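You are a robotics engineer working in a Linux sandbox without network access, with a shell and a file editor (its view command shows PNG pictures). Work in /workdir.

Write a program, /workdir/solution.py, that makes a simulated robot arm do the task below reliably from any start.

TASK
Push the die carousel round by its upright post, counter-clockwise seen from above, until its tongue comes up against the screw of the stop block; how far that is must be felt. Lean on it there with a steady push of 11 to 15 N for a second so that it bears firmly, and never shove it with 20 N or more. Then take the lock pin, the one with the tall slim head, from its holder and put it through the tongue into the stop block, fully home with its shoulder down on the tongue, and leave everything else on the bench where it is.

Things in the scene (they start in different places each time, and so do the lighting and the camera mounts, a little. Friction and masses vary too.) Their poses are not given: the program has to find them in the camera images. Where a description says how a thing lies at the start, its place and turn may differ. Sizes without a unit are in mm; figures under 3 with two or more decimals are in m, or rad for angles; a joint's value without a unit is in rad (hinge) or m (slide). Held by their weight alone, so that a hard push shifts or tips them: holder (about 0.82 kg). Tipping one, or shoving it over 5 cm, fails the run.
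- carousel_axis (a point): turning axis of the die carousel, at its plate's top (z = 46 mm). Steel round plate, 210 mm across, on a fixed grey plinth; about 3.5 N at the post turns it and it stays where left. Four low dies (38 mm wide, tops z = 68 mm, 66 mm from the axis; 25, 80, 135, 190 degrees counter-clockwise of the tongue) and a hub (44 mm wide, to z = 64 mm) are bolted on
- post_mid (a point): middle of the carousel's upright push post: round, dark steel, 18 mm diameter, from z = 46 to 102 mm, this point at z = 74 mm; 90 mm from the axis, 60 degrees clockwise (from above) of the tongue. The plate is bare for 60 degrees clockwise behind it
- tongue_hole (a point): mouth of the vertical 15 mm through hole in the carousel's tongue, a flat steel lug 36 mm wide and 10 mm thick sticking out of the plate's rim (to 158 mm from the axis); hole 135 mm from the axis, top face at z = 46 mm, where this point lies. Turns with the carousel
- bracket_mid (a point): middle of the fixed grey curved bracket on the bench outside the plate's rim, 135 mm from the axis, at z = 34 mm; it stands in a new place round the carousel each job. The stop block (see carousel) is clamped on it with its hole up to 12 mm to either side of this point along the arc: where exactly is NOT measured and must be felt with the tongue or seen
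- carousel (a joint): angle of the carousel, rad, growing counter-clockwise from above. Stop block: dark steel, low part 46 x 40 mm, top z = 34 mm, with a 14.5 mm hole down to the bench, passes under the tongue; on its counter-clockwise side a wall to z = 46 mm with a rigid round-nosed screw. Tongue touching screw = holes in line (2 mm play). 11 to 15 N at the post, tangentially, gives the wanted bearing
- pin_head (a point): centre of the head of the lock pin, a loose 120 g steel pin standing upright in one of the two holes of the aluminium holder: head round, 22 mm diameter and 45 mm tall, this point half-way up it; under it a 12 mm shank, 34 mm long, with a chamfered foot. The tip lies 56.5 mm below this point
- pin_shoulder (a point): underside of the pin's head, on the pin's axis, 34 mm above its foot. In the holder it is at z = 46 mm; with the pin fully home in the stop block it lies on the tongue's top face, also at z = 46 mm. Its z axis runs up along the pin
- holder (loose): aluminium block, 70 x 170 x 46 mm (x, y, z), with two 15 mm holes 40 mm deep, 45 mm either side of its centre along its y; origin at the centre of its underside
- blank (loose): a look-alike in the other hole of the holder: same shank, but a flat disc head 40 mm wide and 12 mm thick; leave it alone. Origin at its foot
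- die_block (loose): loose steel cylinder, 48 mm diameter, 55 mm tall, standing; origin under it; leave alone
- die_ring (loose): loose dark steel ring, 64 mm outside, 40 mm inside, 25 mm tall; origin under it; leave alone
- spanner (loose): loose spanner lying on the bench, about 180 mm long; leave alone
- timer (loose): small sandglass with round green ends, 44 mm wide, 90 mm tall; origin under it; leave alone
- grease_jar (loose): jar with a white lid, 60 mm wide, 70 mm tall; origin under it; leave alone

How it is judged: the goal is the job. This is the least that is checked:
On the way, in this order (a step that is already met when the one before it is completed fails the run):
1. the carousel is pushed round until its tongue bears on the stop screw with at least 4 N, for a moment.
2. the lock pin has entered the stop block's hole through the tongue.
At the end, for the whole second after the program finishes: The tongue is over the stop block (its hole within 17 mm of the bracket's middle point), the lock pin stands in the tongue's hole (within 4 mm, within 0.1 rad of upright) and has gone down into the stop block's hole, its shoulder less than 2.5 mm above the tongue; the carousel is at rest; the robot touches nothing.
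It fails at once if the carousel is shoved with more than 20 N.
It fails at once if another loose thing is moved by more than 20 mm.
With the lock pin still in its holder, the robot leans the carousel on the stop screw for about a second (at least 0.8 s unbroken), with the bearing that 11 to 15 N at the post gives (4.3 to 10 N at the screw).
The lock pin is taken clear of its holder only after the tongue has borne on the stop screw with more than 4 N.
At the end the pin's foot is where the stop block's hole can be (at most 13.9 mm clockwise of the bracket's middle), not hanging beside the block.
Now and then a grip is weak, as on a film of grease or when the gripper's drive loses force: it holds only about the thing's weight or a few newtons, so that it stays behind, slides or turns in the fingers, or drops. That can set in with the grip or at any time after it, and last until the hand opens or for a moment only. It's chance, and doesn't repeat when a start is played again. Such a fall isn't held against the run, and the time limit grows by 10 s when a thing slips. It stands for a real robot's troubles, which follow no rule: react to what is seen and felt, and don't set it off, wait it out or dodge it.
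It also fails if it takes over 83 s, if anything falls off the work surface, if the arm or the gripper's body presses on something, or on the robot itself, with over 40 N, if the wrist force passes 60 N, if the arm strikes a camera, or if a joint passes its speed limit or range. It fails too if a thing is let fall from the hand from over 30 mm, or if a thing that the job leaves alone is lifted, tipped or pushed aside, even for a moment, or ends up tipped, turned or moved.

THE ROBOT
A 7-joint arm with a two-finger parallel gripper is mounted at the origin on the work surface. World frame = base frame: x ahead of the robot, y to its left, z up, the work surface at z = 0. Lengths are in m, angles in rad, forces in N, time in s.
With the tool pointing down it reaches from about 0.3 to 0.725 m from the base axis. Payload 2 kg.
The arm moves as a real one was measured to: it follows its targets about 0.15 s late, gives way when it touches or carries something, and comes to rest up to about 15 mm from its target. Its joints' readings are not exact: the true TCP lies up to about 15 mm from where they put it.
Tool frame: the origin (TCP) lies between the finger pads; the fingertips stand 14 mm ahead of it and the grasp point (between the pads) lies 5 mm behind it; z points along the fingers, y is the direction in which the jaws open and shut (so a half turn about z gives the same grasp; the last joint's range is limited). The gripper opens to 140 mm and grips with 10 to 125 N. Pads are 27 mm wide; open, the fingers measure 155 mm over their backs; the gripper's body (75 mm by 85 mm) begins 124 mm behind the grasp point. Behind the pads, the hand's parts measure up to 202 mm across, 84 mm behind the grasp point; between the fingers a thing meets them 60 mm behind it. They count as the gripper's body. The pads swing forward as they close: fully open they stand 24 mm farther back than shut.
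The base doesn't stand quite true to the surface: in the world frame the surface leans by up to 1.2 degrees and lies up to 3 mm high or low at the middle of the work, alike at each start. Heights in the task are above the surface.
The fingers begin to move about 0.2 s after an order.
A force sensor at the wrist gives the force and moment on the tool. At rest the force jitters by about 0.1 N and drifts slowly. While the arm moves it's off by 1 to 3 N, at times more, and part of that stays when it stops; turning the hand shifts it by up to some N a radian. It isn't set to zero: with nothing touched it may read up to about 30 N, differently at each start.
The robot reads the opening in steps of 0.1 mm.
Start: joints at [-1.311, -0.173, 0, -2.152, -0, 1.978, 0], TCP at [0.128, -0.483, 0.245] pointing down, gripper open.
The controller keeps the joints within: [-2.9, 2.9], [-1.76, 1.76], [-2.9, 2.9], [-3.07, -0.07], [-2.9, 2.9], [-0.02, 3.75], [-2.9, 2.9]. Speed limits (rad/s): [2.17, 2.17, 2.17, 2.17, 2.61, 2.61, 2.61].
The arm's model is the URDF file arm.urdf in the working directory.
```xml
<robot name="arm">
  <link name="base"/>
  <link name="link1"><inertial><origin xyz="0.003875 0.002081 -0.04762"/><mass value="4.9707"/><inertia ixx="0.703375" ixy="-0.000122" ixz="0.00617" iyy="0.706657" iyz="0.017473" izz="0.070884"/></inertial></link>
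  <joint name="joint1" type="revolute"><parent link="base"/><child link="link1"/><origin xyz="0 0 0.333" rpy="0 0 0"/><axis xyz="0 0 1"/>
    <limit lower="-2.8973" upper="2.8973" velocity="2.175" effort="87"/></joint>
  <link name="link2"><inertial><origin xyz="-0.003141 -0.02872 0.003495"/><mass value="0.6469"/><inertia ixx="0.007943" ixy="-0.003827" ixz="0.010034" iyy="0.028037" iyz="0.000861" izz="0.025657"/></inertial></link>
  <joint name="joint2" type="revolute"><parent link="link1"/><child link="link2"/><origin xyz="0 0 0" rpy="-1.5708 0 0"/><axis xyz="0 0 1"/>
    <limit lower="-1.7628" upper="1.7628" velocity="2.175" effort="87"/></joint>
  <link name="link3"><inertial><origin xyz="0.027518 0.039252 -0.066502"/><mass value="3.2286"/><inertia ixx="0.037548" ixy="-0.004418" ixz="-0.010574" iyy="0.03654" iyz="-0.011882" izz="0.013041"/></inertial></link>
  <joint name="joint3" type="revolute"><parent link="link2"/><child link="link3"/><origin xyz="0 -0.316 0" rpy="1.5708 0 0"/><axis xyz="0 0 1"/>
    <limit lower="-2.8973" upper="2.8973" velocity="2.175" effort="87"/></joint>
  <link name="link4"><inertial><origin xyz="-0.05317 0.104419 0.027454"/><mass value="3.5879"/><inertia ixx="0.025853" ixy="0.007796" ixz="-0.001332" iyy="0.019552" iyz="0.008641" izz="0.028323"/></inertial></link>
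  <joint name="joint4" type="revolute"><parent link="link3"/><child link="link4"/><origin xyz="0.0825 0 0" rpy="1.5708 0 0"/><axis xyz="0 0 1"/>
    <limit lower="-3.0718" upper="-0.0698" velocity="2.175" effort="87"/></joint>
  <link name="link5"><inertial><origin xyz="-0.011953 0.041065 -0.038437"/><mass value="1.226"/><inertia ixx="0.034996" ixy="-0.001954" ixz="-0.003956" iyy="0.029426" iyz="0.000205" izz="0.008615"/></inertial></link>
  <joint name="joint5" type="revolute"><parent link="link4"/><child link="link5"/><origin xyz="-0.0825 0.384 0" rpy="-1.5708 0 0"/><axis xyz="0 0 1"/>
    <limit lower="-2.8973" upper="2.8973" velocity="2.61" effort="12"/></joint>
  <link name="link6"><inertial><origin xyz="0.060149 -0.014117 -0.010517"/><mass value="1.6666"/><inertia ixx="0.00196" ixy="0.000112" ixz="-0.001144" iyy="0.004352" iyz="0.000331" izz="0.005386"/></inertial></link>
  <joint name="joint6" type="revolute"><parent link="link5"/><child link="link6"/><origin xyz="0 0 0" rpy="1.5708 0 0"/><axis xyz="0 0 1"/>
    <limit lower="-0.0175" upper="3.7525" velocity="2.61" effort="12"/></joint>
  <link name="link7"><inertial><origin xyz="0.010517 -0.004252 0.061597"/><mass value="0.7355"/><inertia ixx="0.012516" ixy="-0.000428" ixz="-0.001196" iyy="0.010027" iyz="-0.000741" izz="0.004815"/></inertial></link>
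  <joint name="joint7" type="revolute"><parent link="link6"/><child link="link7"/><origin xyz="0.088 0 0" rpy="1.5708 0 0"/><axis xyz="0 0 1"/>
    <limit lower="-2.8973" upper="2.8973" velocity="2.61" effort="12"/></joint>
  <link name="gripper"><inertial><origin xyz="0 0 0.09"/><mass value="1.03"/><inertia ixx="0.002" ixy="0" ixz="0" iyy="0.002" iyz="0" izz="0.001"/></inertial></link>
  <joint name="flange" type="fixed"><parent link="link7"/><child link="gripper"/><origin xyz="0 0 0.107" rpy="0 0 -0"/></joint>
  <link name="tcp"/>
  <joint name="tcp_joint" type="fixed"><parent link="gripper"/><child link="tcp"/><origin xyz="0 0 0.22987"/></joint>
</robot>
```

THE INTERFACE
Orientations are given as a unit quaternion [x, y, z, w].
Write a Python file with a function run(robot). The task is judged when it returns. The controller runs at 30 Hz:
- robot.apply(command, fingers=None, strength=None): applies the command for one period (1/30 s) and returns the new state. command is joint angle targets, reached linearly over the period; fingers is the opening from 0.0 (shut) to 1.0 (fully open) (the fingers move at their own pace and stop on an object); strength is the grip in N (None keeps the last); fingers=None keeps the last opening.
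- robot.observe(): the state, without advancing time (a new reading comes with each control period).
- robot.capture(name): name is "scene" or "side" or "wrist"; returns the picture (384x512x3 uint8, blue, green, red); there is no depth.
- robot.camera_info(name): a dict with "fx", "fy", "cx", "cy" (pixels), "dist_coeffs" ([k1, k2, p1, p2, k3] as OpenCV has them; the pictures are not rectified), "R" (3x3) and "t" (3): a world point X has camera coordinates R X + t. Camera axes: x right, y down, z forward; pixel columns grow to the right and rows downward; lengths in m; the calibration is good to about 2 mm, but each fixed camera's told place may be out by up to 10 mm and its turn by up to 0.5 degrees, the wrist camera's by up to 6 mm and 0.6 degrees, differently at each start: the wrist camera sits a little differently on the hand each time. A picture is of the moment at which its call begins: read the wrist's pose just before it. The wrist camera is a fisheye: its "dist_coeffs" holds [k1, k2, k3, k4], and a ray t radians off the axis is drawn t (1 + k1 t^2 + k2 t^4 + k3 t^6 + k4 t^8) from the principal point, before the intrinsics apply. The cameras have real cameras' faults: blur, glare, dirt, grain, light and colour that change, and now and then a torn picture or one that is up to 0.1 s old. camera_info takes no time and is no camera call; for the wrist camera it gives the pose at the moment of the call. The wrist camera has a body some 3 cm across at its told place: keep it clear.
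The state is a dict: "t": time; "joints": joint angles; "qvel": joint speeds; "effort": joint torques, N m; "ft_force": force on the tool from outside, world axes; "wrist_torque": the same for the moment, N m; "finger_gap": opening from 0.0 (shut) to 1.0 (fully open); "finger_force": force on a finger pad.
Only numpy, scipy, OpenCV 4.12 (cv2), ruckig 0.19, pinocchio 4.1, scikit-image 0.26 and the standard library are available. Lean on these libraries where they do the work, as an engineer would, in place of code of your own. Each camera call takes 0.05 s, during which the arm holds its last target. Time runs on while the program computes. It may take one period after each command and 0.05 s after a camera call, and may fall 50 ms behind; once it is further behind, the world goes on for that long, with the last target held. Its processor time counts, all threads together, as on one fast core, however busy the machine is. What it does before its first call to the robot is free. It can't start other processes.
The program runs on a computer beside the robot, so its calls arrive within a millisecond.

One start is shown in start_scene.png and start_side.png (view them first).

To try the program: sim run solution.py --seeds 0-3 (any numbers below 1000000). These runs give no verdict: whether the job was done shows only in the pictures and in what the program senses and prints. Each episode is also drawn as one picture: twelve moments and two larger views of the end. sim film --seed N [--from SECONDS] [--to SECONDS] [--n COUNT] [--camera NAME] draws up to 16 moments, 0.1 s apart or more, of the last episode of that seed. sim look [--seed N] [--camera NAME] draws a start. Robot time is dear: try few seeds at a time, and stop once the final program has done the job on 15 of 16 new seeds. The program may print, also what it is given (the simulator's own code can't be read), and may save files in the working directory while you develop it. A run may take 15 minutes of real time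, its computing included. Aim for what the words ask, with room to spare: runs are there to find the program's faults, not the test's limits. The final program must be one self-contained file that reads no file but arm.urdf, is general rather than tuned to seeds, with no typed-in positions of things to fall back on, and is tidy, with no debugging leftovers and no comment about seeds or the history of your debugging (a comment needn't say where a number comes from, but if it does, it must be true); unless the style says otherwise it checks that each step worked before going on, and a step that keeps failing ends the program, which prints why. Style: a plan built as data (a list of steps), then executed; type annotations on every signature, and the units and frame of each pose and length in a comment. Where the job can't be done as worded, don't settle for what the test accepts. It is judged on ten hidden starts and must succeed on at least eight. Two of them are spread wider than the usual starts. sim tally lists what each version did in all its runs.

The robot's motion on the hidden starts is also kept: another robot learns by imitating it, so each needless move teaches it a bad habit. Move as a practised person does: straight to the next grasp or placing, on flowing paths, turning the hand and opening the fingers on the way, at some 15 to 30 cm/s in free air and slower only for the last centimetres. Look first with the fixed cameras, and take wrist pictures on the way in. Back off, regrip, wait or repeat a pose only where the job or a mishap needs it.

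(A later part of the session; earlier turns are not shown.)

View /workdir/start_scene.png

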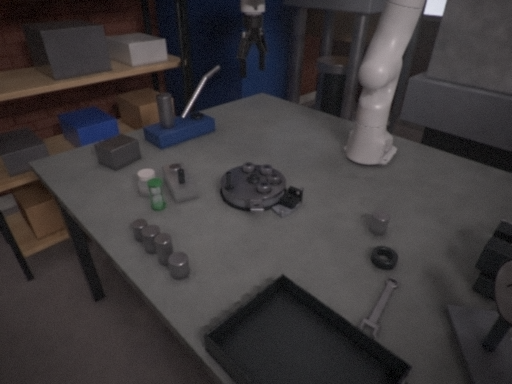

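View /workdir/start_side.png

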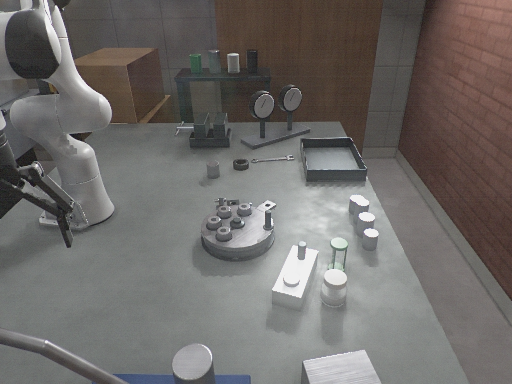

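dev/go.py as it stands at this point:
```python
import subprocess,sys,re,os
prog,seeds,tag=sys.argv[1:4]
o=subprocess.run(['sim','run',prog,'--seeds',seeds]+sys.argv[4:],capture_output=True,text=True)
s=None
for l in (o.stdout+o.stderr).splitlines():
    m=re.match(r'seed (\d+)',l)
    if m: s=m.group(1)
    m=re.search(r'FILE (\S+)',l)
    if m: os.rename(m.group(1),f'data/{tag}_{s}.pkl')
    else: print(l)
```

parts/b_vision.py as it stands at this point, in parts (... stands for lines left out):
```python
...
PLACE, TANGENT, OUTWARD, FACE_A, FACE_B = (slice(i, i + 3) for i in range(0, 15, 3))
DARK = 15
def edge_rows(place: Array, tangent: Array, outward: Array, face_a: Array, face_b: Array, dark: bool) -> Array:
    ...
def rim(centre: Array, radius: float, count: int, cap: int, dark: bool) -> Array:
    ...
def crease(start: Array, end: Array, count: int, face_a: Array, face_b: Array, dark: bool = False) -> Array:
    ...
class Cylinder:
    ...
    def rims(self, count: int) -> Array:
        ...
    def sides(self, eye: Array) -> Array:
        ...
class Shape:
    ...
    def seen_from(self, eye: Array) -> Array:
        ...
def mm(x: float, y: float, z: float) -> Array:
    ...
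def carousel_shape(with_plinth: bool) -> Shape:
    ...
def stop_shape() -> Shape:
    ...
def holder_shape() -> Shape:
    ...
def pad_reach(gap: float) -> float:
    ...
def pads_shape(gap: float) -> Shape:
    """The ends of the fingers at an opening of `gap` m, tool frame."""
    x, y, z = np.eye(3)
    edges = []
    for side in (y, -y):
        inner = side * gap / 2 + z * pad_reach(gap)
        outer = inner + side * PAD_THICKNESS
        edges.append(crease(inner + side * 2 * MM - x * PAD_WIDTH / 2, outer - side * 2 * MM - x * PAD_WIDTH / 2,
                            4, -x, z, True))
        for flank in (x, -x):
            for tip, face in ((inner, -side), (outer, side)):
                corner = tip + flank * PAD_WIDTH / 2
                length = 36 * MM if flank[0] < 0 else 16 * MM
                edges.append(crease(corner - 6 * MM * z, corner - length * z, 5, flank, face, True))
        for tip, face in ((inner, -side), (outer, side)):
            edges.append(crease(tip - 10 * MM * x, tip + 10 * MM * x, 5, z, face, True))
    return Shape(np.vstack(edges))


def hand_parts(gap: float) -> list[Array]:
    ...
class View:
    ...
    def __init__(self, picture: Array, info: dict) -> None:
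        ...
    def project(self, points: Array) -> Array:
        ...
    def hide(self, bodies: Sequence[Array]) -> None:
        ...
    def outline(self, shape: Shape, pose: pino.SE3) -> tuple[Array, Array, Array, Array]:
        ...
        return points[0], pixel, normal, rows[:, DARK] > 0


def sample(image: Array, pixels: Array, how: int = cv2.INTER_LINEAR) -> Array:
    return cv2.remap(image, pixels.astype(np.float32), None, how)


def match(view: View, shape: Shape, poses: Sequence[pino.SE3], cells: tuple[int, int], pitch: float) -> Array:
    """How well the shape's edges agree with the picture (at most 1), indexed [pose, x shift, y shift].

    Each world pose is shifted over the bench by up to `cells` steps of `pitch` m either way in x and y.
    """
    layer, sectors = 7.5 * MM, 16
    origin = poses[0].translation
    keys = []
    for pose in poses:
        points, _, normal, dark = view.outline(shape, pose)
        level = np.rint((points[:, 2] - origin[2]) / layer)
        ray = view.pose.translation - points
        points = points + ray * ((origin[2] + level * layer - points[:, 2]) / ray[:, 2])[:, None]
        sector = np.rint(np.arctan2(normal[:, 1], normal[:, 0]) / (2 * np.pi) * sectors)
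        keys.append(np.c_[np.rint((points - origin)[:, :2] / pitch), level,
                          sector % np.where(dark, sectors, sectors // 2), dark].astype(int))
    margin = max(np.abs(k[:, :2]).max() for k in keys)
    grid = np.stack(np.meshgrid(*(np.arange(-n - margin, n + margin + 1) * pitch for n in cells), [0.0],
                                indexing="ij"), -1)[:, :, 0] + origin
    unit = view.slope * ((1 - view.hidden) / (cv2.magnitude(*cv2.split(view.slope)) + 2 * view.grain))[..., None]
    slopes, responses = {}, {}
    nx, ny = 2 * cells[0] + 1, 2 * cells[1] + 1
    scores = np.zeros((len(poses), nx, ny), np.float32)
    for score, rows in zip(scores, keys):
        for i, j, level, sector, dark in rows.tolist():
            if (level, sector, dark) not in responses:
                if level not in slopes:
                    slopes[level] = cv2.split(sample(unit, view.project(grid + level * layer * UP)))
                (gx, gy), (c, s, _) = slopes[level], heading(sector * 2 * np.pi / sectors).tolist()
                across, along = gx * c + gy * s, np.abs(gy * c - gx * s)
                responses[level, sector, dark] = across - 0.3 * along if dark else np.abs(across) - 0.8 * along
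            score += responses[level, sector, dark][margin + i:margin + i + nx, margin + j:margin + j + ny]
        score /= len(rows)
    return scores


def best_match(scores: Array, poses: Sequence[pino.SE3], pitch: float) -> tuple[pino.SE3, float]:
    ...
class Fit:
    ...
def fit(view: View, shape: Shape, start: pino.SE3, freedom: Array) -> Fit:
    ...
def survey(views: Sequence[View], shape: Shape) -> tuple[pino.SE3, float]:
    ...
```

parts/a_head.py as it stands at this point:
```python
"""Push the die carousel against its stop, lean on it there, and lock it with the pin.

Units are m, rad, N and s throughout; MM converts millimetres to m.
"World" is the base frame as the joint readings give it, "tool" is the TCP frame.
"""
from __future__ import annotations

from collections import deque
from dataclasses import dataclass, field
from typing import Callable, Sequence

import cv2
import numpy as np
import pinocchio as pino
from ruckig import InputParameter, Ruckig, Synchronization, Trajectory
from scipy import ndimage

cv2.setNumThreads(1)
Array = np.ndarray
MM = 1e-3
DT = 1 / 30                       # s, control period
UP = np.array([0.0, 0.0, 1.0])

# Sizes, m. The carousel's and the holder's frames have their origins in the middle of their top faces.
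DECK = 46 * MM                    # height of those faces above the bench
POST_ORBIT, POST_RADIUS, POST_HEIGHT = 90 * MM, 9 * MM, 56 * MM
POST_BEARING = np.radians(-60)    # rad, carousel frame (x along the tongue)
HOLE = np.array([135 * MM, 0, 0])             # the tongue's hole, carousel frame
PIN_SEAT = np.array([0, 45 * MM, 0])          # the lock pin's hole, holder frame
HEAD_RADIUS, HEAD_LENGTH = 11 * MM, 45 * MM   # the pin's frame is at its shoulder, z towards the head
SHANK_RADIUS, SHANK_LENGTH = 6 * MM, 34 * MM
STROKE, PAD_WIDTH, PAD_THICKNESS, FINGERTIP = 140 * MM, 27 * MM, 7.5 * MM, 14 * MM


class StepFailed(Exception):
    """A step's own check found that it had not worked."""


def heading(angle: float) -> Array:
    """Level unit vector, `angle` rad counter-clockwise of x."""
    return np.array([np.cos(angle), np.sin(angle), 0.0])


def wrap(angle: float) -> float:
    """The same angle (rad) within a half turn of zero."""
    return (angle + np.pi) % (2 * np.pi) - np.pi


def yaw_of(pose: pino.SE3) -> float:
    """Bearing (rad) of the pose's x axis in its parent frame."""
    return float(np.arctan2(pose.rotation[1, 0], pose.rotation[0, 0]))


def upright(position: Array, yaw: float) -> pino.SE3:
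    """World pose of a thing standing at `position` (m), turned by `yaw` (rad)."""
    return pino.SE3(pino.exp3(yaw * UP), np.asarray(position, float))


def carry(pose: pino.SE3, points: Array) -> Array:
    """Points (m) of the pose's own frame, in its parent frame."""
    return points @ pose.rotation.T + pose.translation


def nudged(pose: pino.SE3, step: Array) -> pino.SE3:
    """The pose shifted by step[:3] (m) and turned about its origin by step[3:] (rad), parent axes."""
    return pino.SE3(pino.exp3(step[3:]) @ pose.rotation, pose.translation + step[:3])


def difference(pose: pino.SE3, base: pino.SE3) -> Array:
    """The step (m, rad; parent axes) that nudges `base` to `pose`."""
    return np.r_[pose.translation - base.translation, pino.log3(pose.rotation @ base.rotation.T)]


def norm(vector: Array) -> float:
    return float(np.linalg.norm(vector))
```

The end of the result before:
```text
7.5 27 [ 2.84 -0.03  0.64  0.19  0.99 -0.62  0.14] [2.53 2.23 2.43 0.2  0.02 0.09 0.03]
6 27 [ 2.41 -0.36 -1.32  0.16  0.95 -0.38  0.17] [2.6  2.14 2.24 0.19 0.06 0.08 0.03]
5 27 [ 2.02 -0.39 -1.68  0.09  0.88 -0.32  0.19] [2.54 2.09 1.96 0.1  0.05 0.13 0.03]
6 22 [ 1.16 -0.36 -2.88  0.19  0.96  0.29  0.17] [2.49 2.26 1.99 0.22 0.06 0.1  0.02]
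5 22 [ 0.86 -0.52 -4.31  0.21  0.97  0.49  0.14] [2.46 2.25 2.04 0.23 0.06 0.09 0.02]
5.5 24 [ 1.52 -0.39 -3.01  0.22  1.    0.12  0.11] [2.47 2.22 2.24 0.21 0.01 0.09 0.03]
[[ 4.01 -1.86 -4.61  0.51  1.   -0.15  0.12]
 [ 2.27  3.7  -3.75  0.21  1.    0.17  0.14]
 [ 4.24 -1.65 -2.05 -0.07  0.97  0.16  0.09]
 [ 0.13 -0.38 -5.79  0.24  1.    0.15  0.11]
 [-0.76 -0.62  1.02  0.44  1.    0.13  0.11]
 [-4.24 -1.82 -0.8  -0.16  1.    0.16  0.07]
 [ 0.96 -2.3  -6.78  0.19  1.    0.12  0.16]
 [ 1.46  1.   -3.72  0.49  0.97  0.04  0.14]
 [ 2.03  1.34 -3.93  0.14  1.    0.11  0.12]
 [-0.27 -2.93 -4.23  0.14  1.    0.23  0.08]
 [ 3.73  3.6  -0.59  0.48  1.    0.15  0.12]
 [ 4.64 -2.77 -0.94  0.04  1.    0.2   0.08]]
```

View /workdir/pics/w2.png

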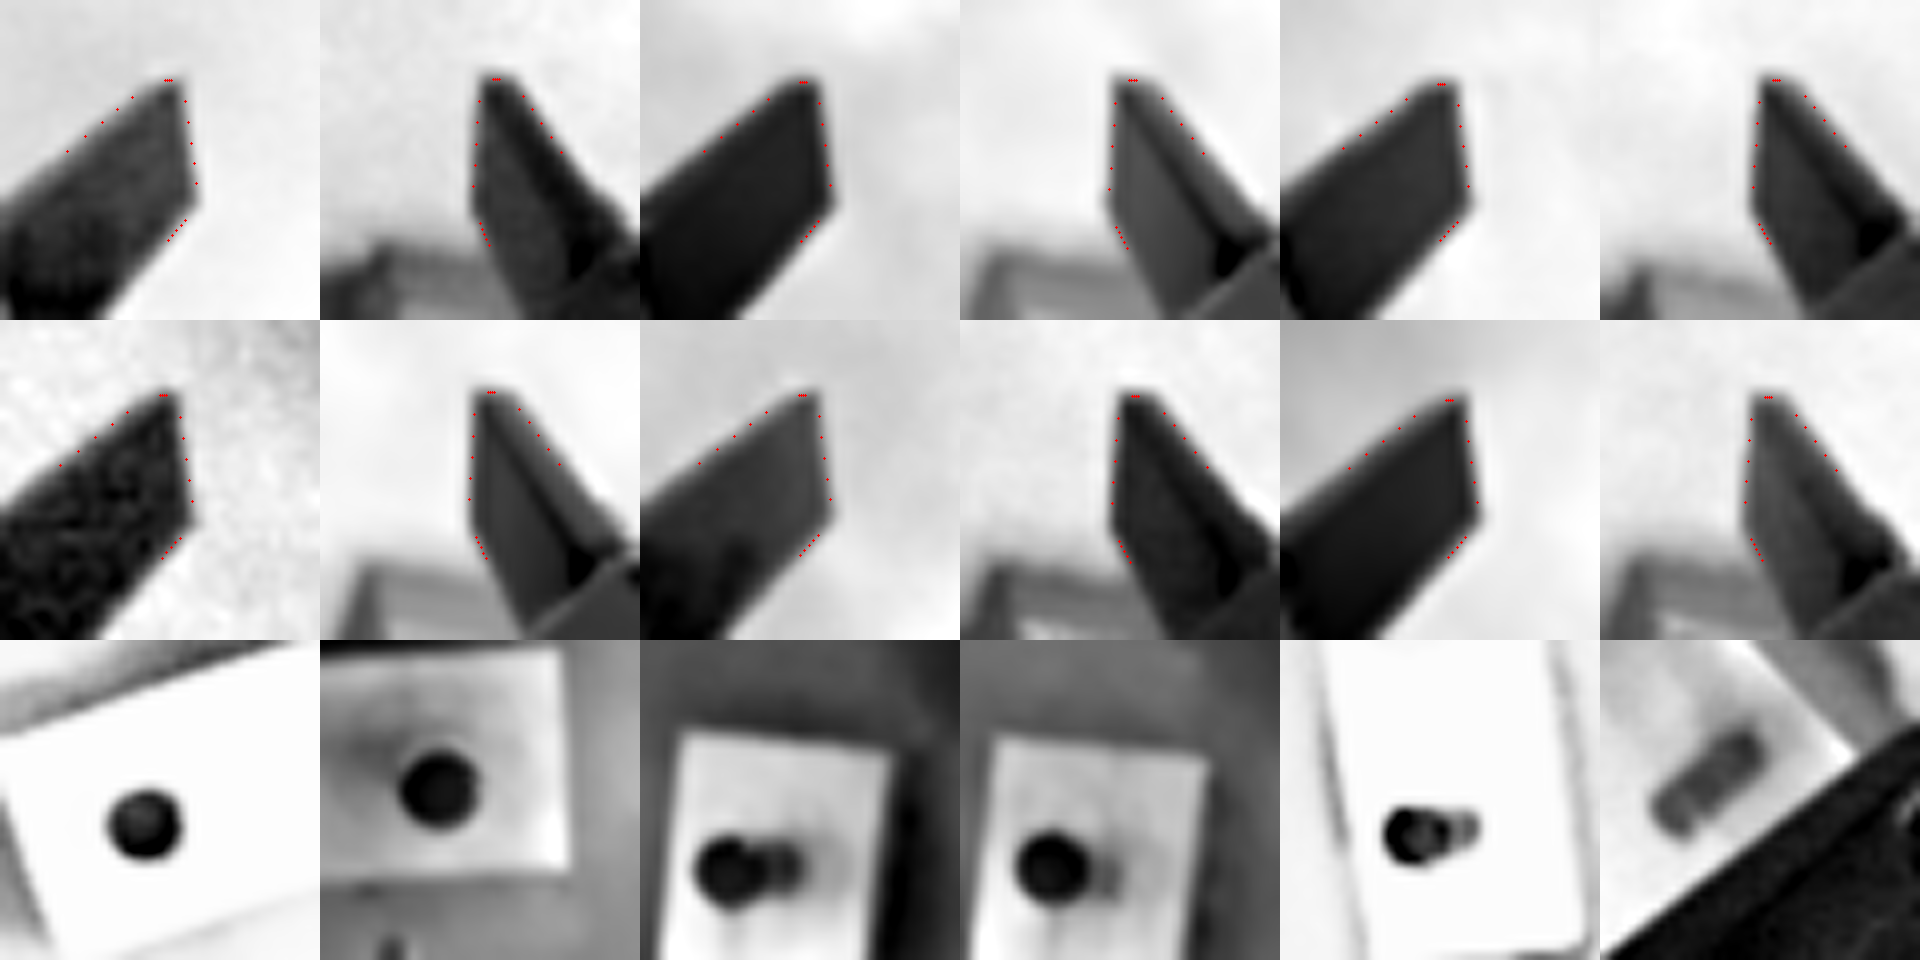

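```bash
cd /workdir; sed -i 's/140 \* MM, 27 \* MM, 7.5 \* MM, 14 \* MM/140 * MM, 25 * MM, 6.4 * MM, 14 * MM/' parts/a_head.py
python3 - <<'E'
p='parts/b_vision.py';s=open(p).read()
s=s.replace("""        inner = side * gap / 2 + z * pad_reach(gap)
        outer = inner + side * PAD_THICKNESS
""","""        inner, outer = (side * (gap / 2 + depth) + z * pad_reach(gap) for depth in (0.7 * MM, PAD_THICKNESS))
""")
s+='''class Track:
    """The world pose of a standing thing, pooled from wrist pictures.

    The joint readings err differently from place to place, so pictures taken near the hand's present
    place count most. Stale and torn pictures disagree with the rest and are outvoted.
    """

    def __init__(self, shape: Shape, pose: pino.SE3) -> None:
        self.shape = shape
        self.restart(pose, 15 * MM)

    def restart(self, pose: pino.SE3, doubt: float) -> None:
        """Forget the pictures and begin from a world pose that is good to about `doubt` m sideways."""
        self.pose = self.guess = pose
        self.guess_weight = np.diag(np.array([doubt, doubt, 5 * MM, 0.015, 0.015, 0.1]) ** -2)
        self.sightings: list[tuple[pino.SE3, Array, Array]] = []

    def update(self, view: View, velocity: Array) -> bool:
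        """Take in a picture made at a camera `velocity` (m/s, world); tells whether it showed the thing."""
        pitch = 3 * MM
        poses = [nudged(self.pose, np.r_[0, 0, 0, turn * UP]) for turn in (-0.07, 0, 0.07)]
        start, score = best_match(match(view, self.shape, poses, (13, 13), pitch), poses, pitch)
        if score < 0.2:
            return False
        found = fit(view, self.shape, start, np.diag([5 * MM, 5 * MM, 5 * MM, 0.015, 0.015, 0.05]))
        if found.count < 30 or found.support < 0.35:
            return False
        eye = view.pose.translation
        late, deep = np.r_[0.02 * velocity, 0, 0, 0], np.r_[0.012 * (found.pose.translation - eye), 0, 0, 0]
        self.sightings.append((found.pose, found.covariance + np.outer(late, late) + np.outer(deep, deep), eye))
        offsets = np.array([difference(pose, self.guess) for pose, _, _ in self.sightings])
        weights = np.linalg.inv([covariance + np.diag([(0.2 * MM + 0.015 * norm(place - eye)) ** 2] * 3 + [1e-6] * 3)
                                 for _, covariance, place in self.sightings])
        mean = np.median(offsets[-3:], 0)
        for _ in range(6):
            misfit = np.einsum("ni,nij,nj->n", offsets - mean, weights, offsets - mean)
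            trusted = weights / (1 + misfit / 10)[:, None, None]
            mean = np.linalg.solve(trusted.sum(0) + self.guess_weight, np.einsum("nij,nj->i", trusted, offsets))
        self.pose = nudged(self.guess, mean)
        return True


'''
open(p,'w').write(s)
E
cat > parts/c_arm.py <<'E'
# ---------------------------------------------------------------- the arm

# A stance is [x, y, z, yaw, tilt]: the TCP's place (m, world), the bearing of the tool's x axis (rad,
# world) and the hand's tilt from pointing down, about the line in which the jaws open (rad).

def stance_pose(stance: Array) -> pino.SE3:
    """World pose of the tool in a stance."""
    rotation = pino.rpy.rpyToMatrix(np.pi, stance[4], stance[3])
    return pino.SE3(rotation, stance[:3].copy())


class Arm:
    """Leads the springy, sticky arm along a smooth reference, one control period at a time."""

    # The servo's stiffness and damping by joint and at the flange, and the joints' friction; SI units.
    JOINT_SPRING = np.diag([40.0, 30, 50, 25, 35, 25, 10])
    JOINT_DAMPER = np.diag([5.8, 6.5, 5, 6.3, 3, 2, 1.2])
    FLANGE_SPRING = np.diag([750.0] * 3 + [15] * 3)
    FLANGE_DAMPER = np.diag([37.0] * 3 + [2] * 3)
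    FRICTION = np.array([1.05, 1.3, 0.7, 0.7, 0.7, 0.9, 0.35])
    FRICTION_BIAS = np.array([0, -1.15, 0, 0.45, 0, 0, 0])
    DELAY = 0.055                  # s from a command to its effect

    def __init__(self, robot: Any) -> None:
        self.robot = robot
        self.model = pino.buildModelFromUrdf("arm.urdf")
        self.data = self.model.createData()
        self.tcp, self.flange = self.model.getFrameId("tcp"), self.model.getFrameId("gripper")
        self.planner = Ruckig(5)
        self.forces: deque[Array] = deque(maxlen=30)
        self.read(robot.observe())
        self.joints = np.array(self.state["joints"])           # rad, of the reference
        self.stance = np.r_[self.tool.translation, yaw_of(self.tool), 0.0]
        self.velocity, self.acceleration = np.zeros(5), np.zeros(5)
        self.history = deque([(self.time, self.joints)], maxlen=6)
        self.trim = np.zeros(3)                                # N, world: takes out the lasting error
        self.rubbing = np.zeros(7)                             # N m
        self.opening, self.strength = STROKE, 60.0             # m, N
        self.mount = pino.SE3.Identity()                       # tool frame: told to true wrist camera

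    def read(self, state: dict) -> None:
        self.state, self.time = state, state["t"]
        self.gap = state["finger_gap"] * STROKE                # m
        self.tool = self.tool_pose(np.asarray(state["joints"]))
        self.forces.append(np.asarray(state["ft_force"]))

    def force(self, periods: int = 1) -> Array:
        """The wrist sensor's reading (N, world, not zeroed), averaged over the last periods."""
        return np.mean(list(self.forces)[-periods:], 0)

    def tool_pose(self, joints: Array) -> pino.SE3:
        pino.framesForwardKinematics(self.model, self.data, joints)
        return self.data.oMf[self.tcp].copy()

    def jacobian(self, joints: Array, frame: int) -> Array:
        return pino.computeFrameJacobian(self.model, self.data, joints, frame, pino.LOCAL_WORLD_ALIGNED)

    def inverse(self, joints: Array) -> Array:
        """Maps small moves of the tool (world axes) to joint moves, sparing the third joint."""
        jacobian = self.jacobian(joints, self.tcp)
        eased = jacobian.T * np.array([1, 1, 0.05, 1, 1, 1, 1])[:, None]
        return eased @ np.linalg.inv(jacobian @ eased + 1e-5 * np.eye(6))

    def solve(self, stance: Array, joints: Array) -> Array:
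        """Joint angles (rad) for a stance, from nearby ones."""
        for _ in range(3):
            joints = joints + self.inverse(joints) @ difference(stance_pose(stance), self.tool_pose(joints))
        return joints

    def joint_room(self, joints: Array) -> float:
        """Least angle (rad) by which a joint is inside its range."""
        return float(np.minimum(joints - self.model.lowerPositionLimit, self.model.upperPositionLimit - joints).min())

    def period(self) -> float:
        """Time (s) that the next command has to cover: more than one period after a picture."""
        return float(np.clip(self.time + DT - self.history[-1][0], DT, 0.09))

    def command(self, push: Array | None = None, firm: Array | None = None) -> None:
        """Follow the reference for a period.

        `push` (N, world) is added at the tool. `firm` (3x3, world) projects onto the directions in
        which position errors are corrected; in the others the arm is left to give way.
        """
        joints = self.solve(self.stance, self.joints)
        if self.joint_room(joints) < 0.04:
            self.stance, self.velocity = self.stance - self.velocity * self.period(), np.zeros(5)
            raise StepFailed("a joint would leave its range")
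        self.joints = joints
        self.history.append((self.time + DT, joints))
        times, past = zip(*self.history)
        due = np.array([np.interp(self.time - self.DELAY, times, column) for column in np.transpose(past)])
        tcp, flange, inverse = self.jacobian(joints, self.tcp), self.jacobian(joints, self.flange), self.inverse(joints)
        error = due - self.state["joints"]
        if firm is not None:
            error -= inverse[:, :3] @ (np.eye(3) - firm) @ tcp[:3] @ error
        self.trim = np.clip(self.trim + 2500 * DT * np.clip(tcp[:3] @ error, -1.5 * MM, 1.5 * MM), -5, 5)
        spread = np.c_[inverse[:, :3], inverse[:, 5], inverse[:, 3:] @ heading(self.stance[3] + np.pi / 2)]
        speeds = spread @ self.velocity
        self.rubbing += 0.5 * (0.9 * self.FRICTION * np.tanh((speeds + 4 * error) / 0.015) - self.rubbing)
        torque = ((self.JOINT_DAMPER + flange.T @ self.FLANGE_DAMPER @ flange) @ speeds
                  + pino.crba(self.model, self.data, joints) @ spread @ self.acceleration
                  + self.rubbing + self.FRICTION_BIAS + tcp[:3].T @ (self.trim + (0 if push is None else push)))
        lead = np.linalg.solve(self.JOINT_SPRING + flange.T @ self.FLANGE_SPRING @ flange, torque)
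        self.read(self.robot.apply(joints + lead + 0.5 * error, self.opening / STROKE, self.strength))

    def steer(self, goal: Array, speed: float, climb: float | None = None) -> float:
        """Advance a period towards a stance at up to `speed` m/s; gives the time (s) still to go.

        With `climb` (m/s) the height goes at that pace of its own instead of in step with the rest.
        """
        order, path = InputParameter(5), Trajectory(5)
        order.current_position, order.current_velocity = self.stance, self.velocity
        order.current_acceleration, order.target_position = self.acceleration, goal
        order.max_velocity = [speed, speed, climb or speed, 1.3, 0.8]
        order.max_acceleration, order.max_jerk = [0.8, 0.8, 0.8, 3, 2], [5, 5, 5, 20, 12]
        order.per_dof_synchronization = [Synchronization.No if i == 2 and climb else Synchronization.Time
                                         for i in range(5)]
        self.planner.calculate(order, path)
        period = self.period()
        self.stance, self.velocity, self.acceleration = map(np.array, path.at_time(min(period, path.duration)))
        self.command()
        return max(path.duration - period, 0.0)

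    def glide(self, velocity: Array, push: Array | None = None, firm: Array | None = None) -> None:
        """Advance a period at the given rates of the stance (m/s, rad/s; missing ones are zero)."""
        self.velocity, self.acceleration = np.pad(velocity, (0, 5 - len(velocity))), np.zeros(5)
        self.stance = self.stance + self.velocity * self.period()
        self.command(push, firm)

    def look(self, held: Sequence[Array] = ()) -> tuple[View, Array]:
        """A wrist picture without the hand and `held` bodies (m, tool), and the TCP's velocity (m/s, world)."""
        self.read(self.robot.observe())
        info = self.robot.camera_info("wrist")
        view = View(self.robot.capture("wrist"), info)
        view.pose = self.tool * self.mount * self.tool.inverse() * view.pose
        view.hide([carry(self.tool, body) for body in [*hand_parts(self.gap), *held]])
        self.time = self.robot.observe()["t"]
        return view, self.jacobian(self.joints, self.tcp)[:3] @ self.state["qvel"]


E
cat > parts/d_job.py <<'E'
# ---------------------------------------------------------------- the job

CRUISE = 0.26                     # m/s in free air
LEAN = 13.0                       # N at the post, against the stop
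TURNING_FORCE = 3.5               # N at the post, while the carousel turns
PUSH_HEIGHT = 40 * MM             # TCP above the plate
GRIP_HEIGHT = 24 * MM             # TCP above the pin's shoulder
PIN_OPENING = 56 * MM
LIMP = np.zeros((3, 3))
LEVEL = np.diag([1.0, 1.0, 0.0])


class Job:
    """What is known of the bench, and the steps that act on it."""

    def __init__(self, robot: Any) -> None:
        self.shapes = {"far carousel": carousel_shape(True), "carousel": carousel_shape(False),
                       "holder": holder_shape(), "stop": stop_shape()}
        self.robot, self.arm = robot, Arm(robot)
        self.stop_votes: list[float] = []      # rad, world: the tongue's bearing at the stop, as seen
        self.last_look = -1.0                  # s

    # ---- moving and looking

    def travel(self, goal: Callable[[], Array], height: float, descent: float,
               look: Callable[[], None] | None = None, early: float = 0.0) -> None:
        """Rise to `height` (m, world), cross over and come down at `descent` m/s, in one rounded move.

        `goal` gives the stance as best known so far; `look` is called on the way to improve it.
        The move hands over `early` s before its end.
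        """
        arm = self.arm
        start, tare = arm.stance.copy(), arm.force(3)

        def advance(stance: Array, climb: float | None, looking: bool) -> float:
            remaining = arm.steer(stance, CRUISE, climb)
            if looking and norm(arm.force(2) - tare) > 12:
                raise StepFailed("the hand met something on its way")
            if looking and look and arm.time - self.last_look > 0.2 and norm((goal() - arm.stance)[:2]) < 0.25:
                look()
                self.last_look = arm.time
            return remaining

        def raised(stance: Array) -> Array:
            return np.r_[stance[:2], height, stance[3:]]

        while arm.stance[2] < height - 30 * MM:
            advance(raised(start), CRUISE, False)
            tare = arm.force(3)
        while advance(raised(goal()), CRUISE if start[2] < height else None, True) > 0.3:
            pass
        while advance(goal(), descent, True) > early:
            pass

    def look_at_carousel(self) -> None:
        """Refine the carousel's pose and note where its stop block seems to be."""
        view, velocity = self.arm.look()
        if self.carousel.update(view, velocity):
            seen = self.carousel.sightings[-1][0]
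            turns = np.radians(np.arange(16, 200, 1.0))
            scores = [agreement(view, self.shapes["stop"], seen * upright(np.zeros(3), turn)) for turn in turns]
            if max(scores) > 0.4:
                self.stop_votes.append(yaw_of(seen) + turns[np.argmax(scores)])

    def pushing_stance(self, bearing: float) -> Array:
        """The stance in which a shut finger's back touches the post when that is at `bearing` (rad, world)."""
        pose = self.carousel.pose
        angle = bearing - yaw_of(pose)
        place = POST_ORBIT * heading(angle) - (POST_RADIUS + PAD_THICKNESS) * heading(angle + np.pi / 2)
        return np.r_[pose.act(place + PUSH_HEIGHT * UP), bearing, 0]

    def post_bearing(self) -> float:
        """Bearing (rad, world) of the post from the axis, as seen."""
        return wrap(yaw_of(self.carousel.pose) + POST_BEARING)

    def over_post(self, overhang: float) -> float:
        """TCP height (m, world) at which something hanging `overhang` m below it clears the post."""
        return self.carousel.pose.translation[2] + POST_HEIGHT + overhang + 25 * MM

    # ---- steps

    def find_things(self) -> None:
        """Locate the carousel and the holder with the fixed cameras."""
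        views = [View(self.robot.capture(name), self.robot.camera_info(name)) for name in ("side", "scene")]
        (carousel, carousel_score), (holder, holder_score) = (survey(views, self.shapes[name])
                                                              for name in ("far carousel", "holder"))
        dbg("survey", carousel.translation, yaw_of(carousel), carousel_score, holder.translation, yaw_of(holder), holder_score)
        if min(carousel_score, holder_score) < 0.2:
            raise StepFailed("the fixed cameras do not show both the carousel and the holder")
        self.carousel, self.holder = Track(self.shapes["carousel"], carousel), Track(self.shapes["holder"], holder)

    def align_camera(self) -> None:
        """Find how the wrist camera sits on the hand from where it sees the open fingers."""
        arm, pitch = self.arm, 1.5 * MM
        info = self.robot.camera_info("wrist")
        view = View(np.median([self.robot.capture("wrist") for _ in range(3)], 0), info)
        pads = pads_shape(arm.gap)
        start, _ = best_match(match(view, pads, [arm.tool], (8, 8), pitch), [arm.tool], pitch)
        found = fit(view, pads, start, np.diag([4 * MM, 4 * MM, 4 * MM, 0, 0, 0.006]))
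        dbg("mount", arm.tool.actInv(found.pose.translation) / MM, found.support)
        if found.support < 0.7:
            raise StepFailed("the wrist camera does not show the fingertips")
        arm.mount = found.pose.inverse() * arm.tool

    def reach_post(self) -> None:
        """Bring the shut fingers down a finger's breadth behind the post."""
        def bearing() -> float:
            return self.post_bearing() - 12 * MM / POST_ORBIT

        def goal() -> Array:
            if self.arm.stance[2] < self.over_post(FINGERTIP) - 15 * MM and not self.carousel.sightings:
                raise StepFailed("the wrist camera does not show the carousel")
            return self.pushing_stance(bearing())

        self.arm.opening = 0.0
        self.travel(goal, self.over_post(FINGERTIP) + 10 * MM, 0.14, self.look_at_carousel)
        self.bearing = float(self.arm.stance[3])

    def push_to_stop(self) -> None:
        """Push the post round, slowing down near the stop block, until the resistance rises."""
        arm, tare = self.arm, self.arm.force(3)
        start = self.post_bearing()
        ahead = [(vote + POST_BEARING - start) % (2 * np.pi) for vote in self.stop_votes[-5:]]
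        seen = len(ahead) >= 2 and np.median(np.abs(ahead - np.median(ahead))) < 0.04
        expected = start + (np.median(ahead) if seen else 0.0)     # rad, world: of the post at the stop
        dbg("stop", np.degrees(ahead))
        speed, loads = 0.0, []                                     # m/s along the arc; N, world
        while True:
            bearing = arm.stance[3]
            forward = heading(bearing + np.pi / 2)
            loads.append(arm.force() - tare)
            turning = (bearing - start) * POST_ORBIT > 18 * MM
            sliding = np.median(loads[-16:-4], 0) if turning else 5.0 * forward
            left = (expected - bearing) * POST_ORBIT
            if (arm.force(2) - tare - sliding) @ forward > (3.0 if left < 8 * MM else 6.0) or norm(loads[-1]) > 14:
                break
            if bearing - start > 3.6:
                raise StepFailed("no stop was felt in over half a turn")
            wanted = np.clip(3.0 * (left - 8 * MM), 0.022, 0.09 if bearing > start + 0.04 else 0.04)
            speed += np.clip(wanted - speed, -0.25 * DT, 0.2 * DT)
            goal = self.pushing_stance(bearing + speed * arm.period() / POST_ORBIT)
            arm.glide((goal - arm.stance) / arm.period(), firm=np.eye(3) - np.outer(forward, forward))
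        dbg("felt", np.degrees(bearing - start), left / MM, sliding, sliding @ forward)
        if not turning or left > 25 * MM:
            raise StepFailed("the post would not go round to the stop block")
        self.unloaded = tare + sliding - TURNING_FORCE * forward   # N, world: the reading off the post

    def lean(self) -> None:
        """Bear on the stop with a steady force, ease off, and check the force against the free reading."""
        arm = self.arm
        forward = heading(arm.stance[3] + np.pi / 2)
        push, steady, deadline = np.zeros(3), 0, arm.time + 6
        while steady * DT < 1.2:
            shortfall = LEAN * forward - (self.unloaded - arm.force(2))
            along = shortfall @ forward
            push += DT * (3.5 * along * forward + 1.0 * (shortfall - along * forward))
            steady = steady + 1 if abs(along) < 1.3 else 0
            if arm.time > deadline or norm(push) > 22:
                raise StepFailed("the push on the stop would not settle")
            arm.glide(np.zeros(3), push, LIMP)
        loaded, contact = arm.force(25), arm.tool.translation.copy()
        radial = contact - self.carousel.pose.translation
        post = np.arctan2(radial[1], radial[0]) + np.arctan((POST_RADIUS + PAD_THICKNESS) / POST_ORBIT)
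        turn = wrap(post - self.post_bearing())
        self.carousel.restart(self.carousel.pose * upright(np.zeros(3), turn), 4 * MM)
        arm.stance[:3] += (contact - arm.stance[:3]) * 0.5
        clear = np.r_[contact - 7 * MM * forward, arm.stance[3:]]
        while arm.steer(clear, 0.05):
            pass
        for _ in range(5):
            arm.command()
        self.unloaded = arm.force(4)
        borne = (self.unloaded - loaded) @ forward
        dbg("lean", borne, self.unloaded - loaded, push)
        if abs(borne - LEAN) > 1.8:
            raise StepFailed(f"the push on the stop was {borne:.1f} N")

    def take_pin(self) -> None:
        """Grip the lock pin by its head."""
        arm, yaw = self.arm, self.arm.stance[3]
        self.holder.restart(upright(np.r_[self.holder.pose.translation[:2], self.carousel.pose.translation[2]],
                                    yaw_of(self.holder.pose)), 15 * MM)

        def goal() -> Array:
            arm.opening = PIN_OPENING
            return np.r_[self.holder.pose.act(PIN_SEAT + GRIP_HEIGHT * UP), yaw, 0]

        self.travel(goal, self.over_post(FINGERTIP), 0.1, lambda: self.holder.update(*arm.look()), 0.15)
        arm.opening, deadline = 0.0, arm.time + 1.2
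        while arm.time < deadline and not (arm.gap < 2 * HEAD_RADIUS + 2 * MM and arm.state["finger_force"] > 20):
            arm.steer(np.r_[self.holder.pose.act(PIN_SEAT + GRIP_HEIGHT * UP), yaw, 0], 0.05)
        self.held = arm.tool.inverse() * self.holder.pose * upright(PIN_SEAT, 0)
        dbg("grip", arm.gap / MM, arm.state["finger_force"], self.held.act(GRIP_HEIGHT * UP) / MM, self.held.rotation[:, 2])
        middle, axis = self.held.act(GRIP_HEIGHT * UP) * (1, 0, 1), self.held.rotation[:, 2]
        self.held = pino.SE3(pino.rpy.rpyToMatrix(0, np.arctan2(axis[0], axis[2]), 0), middle) * upright(-GRIP_HEIGHT * UP, 0)
        if abs(arm.gap - 2 * HEAD_RADIUS) > 3 * MM:
            raise StepFailed("the fingers did not close on the pin's head")

    def bring_pin(self) -> None:
        arm, yaw = self.arm, self.arm.stance[3]
        foot = self.held.act(-SHANK_LENGTH * UP)
        bodies = [carry(self.held, c.rims(8)[:, PLACE]) for c in (Cylinder(np.zeros(3), HEAD_RADIUS, HEAD_LENGTH, True, 0), Cylinder(-SHANK_LENGTH * UP, SHANK_RADIUS, SHANK_LENGTH, True, 0))]

        def goal() -> Array:
            return np.r_[self.carousel.pose.act(HOLE) + 8 * MM * UP - arm.tool.rotation @ foot, yaw, 0]

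        self.travel(goal, self.over_post(foot[2]), 0.12, lambda: self.carousel.update(*arm.look(bodies)), 0.1)

    def insert_pin(self) -> None:
        arm = self.arm
        foot, hole = self.held.act(-SHANK_LENGTH * UP), self.carousel.pose.act(HOLE)
        tare, deadline, touched = arm.force(3), arm.time + 6, False
        while arm.time < deadline:
            offset = hole - arm.tool.act(foot)
            if offset[2] < -4 * MM:
                tare = arm.force(4)
            load = arm.force(2) - tare
            dbg("ins", offset / MM, load)
            if offset[2] > SHANK_LENGTH - 6 * MM and load[2] > 4:
                return
            touched = touched or (offset[2] > -4 * MM and norm(load) > 2)
            if touched:
                side = 2 * MM * load[:2] * max(0, 1 - 1.0 / (norm(load[:2]) + 1e-9))
            else:
                side = 5 * (hole - arm.tool.rotation @ foot - arm.stance[:3])[:2]
            speed = 0.05 if 14 * MM < offset[2] < 25 * MM else 0.025
            arm.glide(np.r_[side, -speed * np.clip(1 - load[2] / 7, -0.5, 1)], firm=LIMP if touched else LEVEL)
        raise StepFailed("the pin would not go in")

    def let_go(self) -> None:
        arm = self.arm
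        arm.opening = PIN_OPENING
        rest = np.r_[arm.tool.translation, arm.stance[3:]]
        while arm.gap < 2 * HEAD_RADIUS + 8 * MM:
            arm.steer(rest, 0.05)
        while arm.steer(rest + np.r_[70 * MM * UP, 0, 0], 0.2):
            pass
        arm.look()


@dataclass(frozen=True)
class Step:
    name: str
    action: Callable[[Job], None]
    tries: int = 1
    resume_at: str | None = None       # the step to go back to after a failure; by default this one


PLAN = [
    Step("find the carousel and the holder", Job.find_things, 3),
    Step("align the wrist camera", Job.align_camera, 3),
    Step("reach behind the post", Job.reach_post),
    Step("push to the stop", Job.push_to_stop),
    Step("lean on the stop", Job.lean, 3),
    Step("take the pin", Job.take_pin),
    Step("bring the pin", Job.bring_pin),
    Step("insert the pin", Job.insert_pin),
    Step("let go", Job.let_go),
]


def run(robot: Any) -> None:
    job = Job(robot)
    names, failures, index = [step.name for step in PLAN], [0] * len(PLAN), 0
    while index < len(PLAN):
        step = PLAN[index]
        try:
            dbg("STEP", step.name)
            step.action(job)
            index += 1
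        except StepFailed as reason:
            failures[index] += 1
            print(f"{job.arm.time:.1f} s: could not {step.name}: {reason}")
            if failures[index] >= step.tries:
                print("Giving up.")
                return
            index = names.index(step.resume_at or step.name)
    print(f"{job.arm.time:.1f} s: the carousel is on its stop and the lock pin is home.")
E
python3 - <<'E'
p='parts/d_job.py';s=open(p).read()
s=s.replace("loads.append(arm.force() - tare)","loads.append(tare - arm.force())").replace("(arm.force(2) - tare - sliding) @ forward","(tare - arm.force(2) - sliding) @ forward").replace("tare + sliding - TURNING_FORCE * forward","tare - sliding + TURNING_FORCE * forward")
open(p,'w').write(s)
p='parts/b_vision.py';s=open(p).read()
s=s.replace('''def match(view''','''def agreement(view: View, shape: Shape, pose: pino.SE3) -> float:
    """How well the shape's edges agree with the picture in one world pose (at most 1)."""
    _, pixel, normal, dark = view.outline(shape, pose)
    slope = sample(view.slope, pixel[None])[0] * (1 - sample(view.hidden, pixel[None], cv2.INTER_NEAREST).T)
    across = (slope * normal).sum(1) / (np.linalg.norm(slope, axis=1) + 4 * view.grain)
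    return float(np.where(dark, across, np.abs(across)).mean())


def match(view''',1)
open(p,'w').write(s)
E
sed -i 's/from typing import Callable/from typing import Any, Callable/; s/import dataclass, field/import dataclass/' parts/a_head.py
cat > dev/tail.py <<'E'


# ---- development recorder
import pickle, traceback, time as _time
np.set_printoptions(precision=3, suppress=True, linewidth=200)
REC = {'log': [], 'pics': [], 'msg': []}
G = {}
def dbg(*a):
    t = G['job'].arm.time
    REC['msg'].append((t, a))
    if a[0] not in ('ins', 'STEP', 'v'):
        print('%.2f' % t, *[('%.3f' % x if isinstance(x, float) else x) for x in a])
class Rec:
    def __init__(s, r): s.r = r
    def observe(s): return s.r.observe()
    def camera_info(s, n): return s.r.camera_info(n)
    def capture(s, n):
        st, ci = s.r.observe(), s.r.camera_info(n); im = s.r.capture(n); REC['pics'].append((n, st, ci, im)); return im
    def apply(s, q, f=None, g=None):
        if 'hook' in G: f, g = G['hook'](G['job'], f, g)
        st = s.r.apply(q, f, g); a = G['job'].arm
        REC['log'].append((a.stance.copy(), np.array(q), st, a.trim.copy(), f)); return st
_run, _init, _upd = run, Job.__init__, Track.update
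def _i(self, r): _init(self, r); G['job'] = self
def _u(self, view, vel):
    ok = _upd(self, view, vel)
    REC.setdefault('track', []).append((len(REC['pics']) - 1, [k for k, v in G['job'].shapes.items() if v is self.shape][0], ok, view.pose.homogeneous, self.sightings[-1][0].homogeneous if ok else None, self.pose.homogeneous, vel))
    return ok
Job.__init__, Track.update = _i, _u
def run(robot):
    try: _run(Rec(robot))
    except Exception: print(traceback.format_exc())
    REC['mount'] = G['job'].arm.mount.homogeneous
    for n in ('side', 'scene', 'wrist'): Rec(robot).capture(n)
    f = f'data/tmp_{abs(hash(tuple(robot.camera_info("scene")["t"])))}.pkl'
    pickle.dump(REC, open(f, 'wb')); print('FILE', f)
E
cat > dev/build.sh <<'E'
cat parts/[a-d]_*.py > dev/lib.py; cat dev/lib.py dev/tail.py > dev/devsol.py
grep -v '^ *dbg(' dev/lib.py > solution.py
E
sh dev/build.sh; time python3 dev/go.py dev/devsol.py 0-1 r
```

```text
seed 0: ran (13.17 s, 0.63 s of it while the program computed)
  peaks (forces smoothed over 0.04 s; joint_speed as a share of its limit): {'wrist_N': 14.79, 'joint_speed': 0.38}
  printed:
    0.00 survey [0.507 0.025 0.046] -0.260 0.455 [ 0.357 -0.252  0.046] -2.589 0.510
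    0.00 mount [ 5.069 -1.609 -2.429] 1.000
    3.57 stop [69.84  69.951 69.959 70.054 70.131]
    6.47 felt 76.584 -10.406 [ 2.038  4.647 -7.675] 4.585
    8.80 lean 12.666 [-0.117 12.668 -6.681] [ 1.213  7.697 -2.045]
    11.72 grip 18.860 60.500 [-0.237 -0.7   -0.622] [-0.009 -0.031 -0.999]
    11.7 s: could not take the pin: the fingers did not close on the pin's head
    Giving up.
seed 1: ran (19.72 s, 0.62 s of it while the program computed)
  peaks (forces smoothed over 0.04 s; joint_speed as a share of its limit): {'wrist_N': 14.06, 'joint_speed': 0.36}
  printed:
    0.00 survey [ 0.558 -0.124  0.046] -0.003 0.429 [ 0.53  -0.454  0.046] -0.763 0.400
    0.00 mount [ 3.421  3.99  -1.694] 1.000
    3.68 stop [57.494 57.703 57.993 58.048 58.114]
    6.62 felt 67.720 -15.279 [ 1.654  2.603 -5.335] 2.370
    8.95 lean 12.548 [ 0.628 12.733 -5.099] [-1.79   6.959 -0.147]
    11.70 grip 19.320 59.989 [-0.548 -1.268 -1.339] [ 0.006 -0.01  -1.   ]
    18.3 s: the carousel is on its stop and the lock pin is home.
seed 0 drawn, picture: /workdir/pics/film_19_0.png
seed 1 drawn, picture: /workdir/pics/film_19_1.png
2 run

real	0m47.439s
user	0m0.054s
sys	0m0.014s
```

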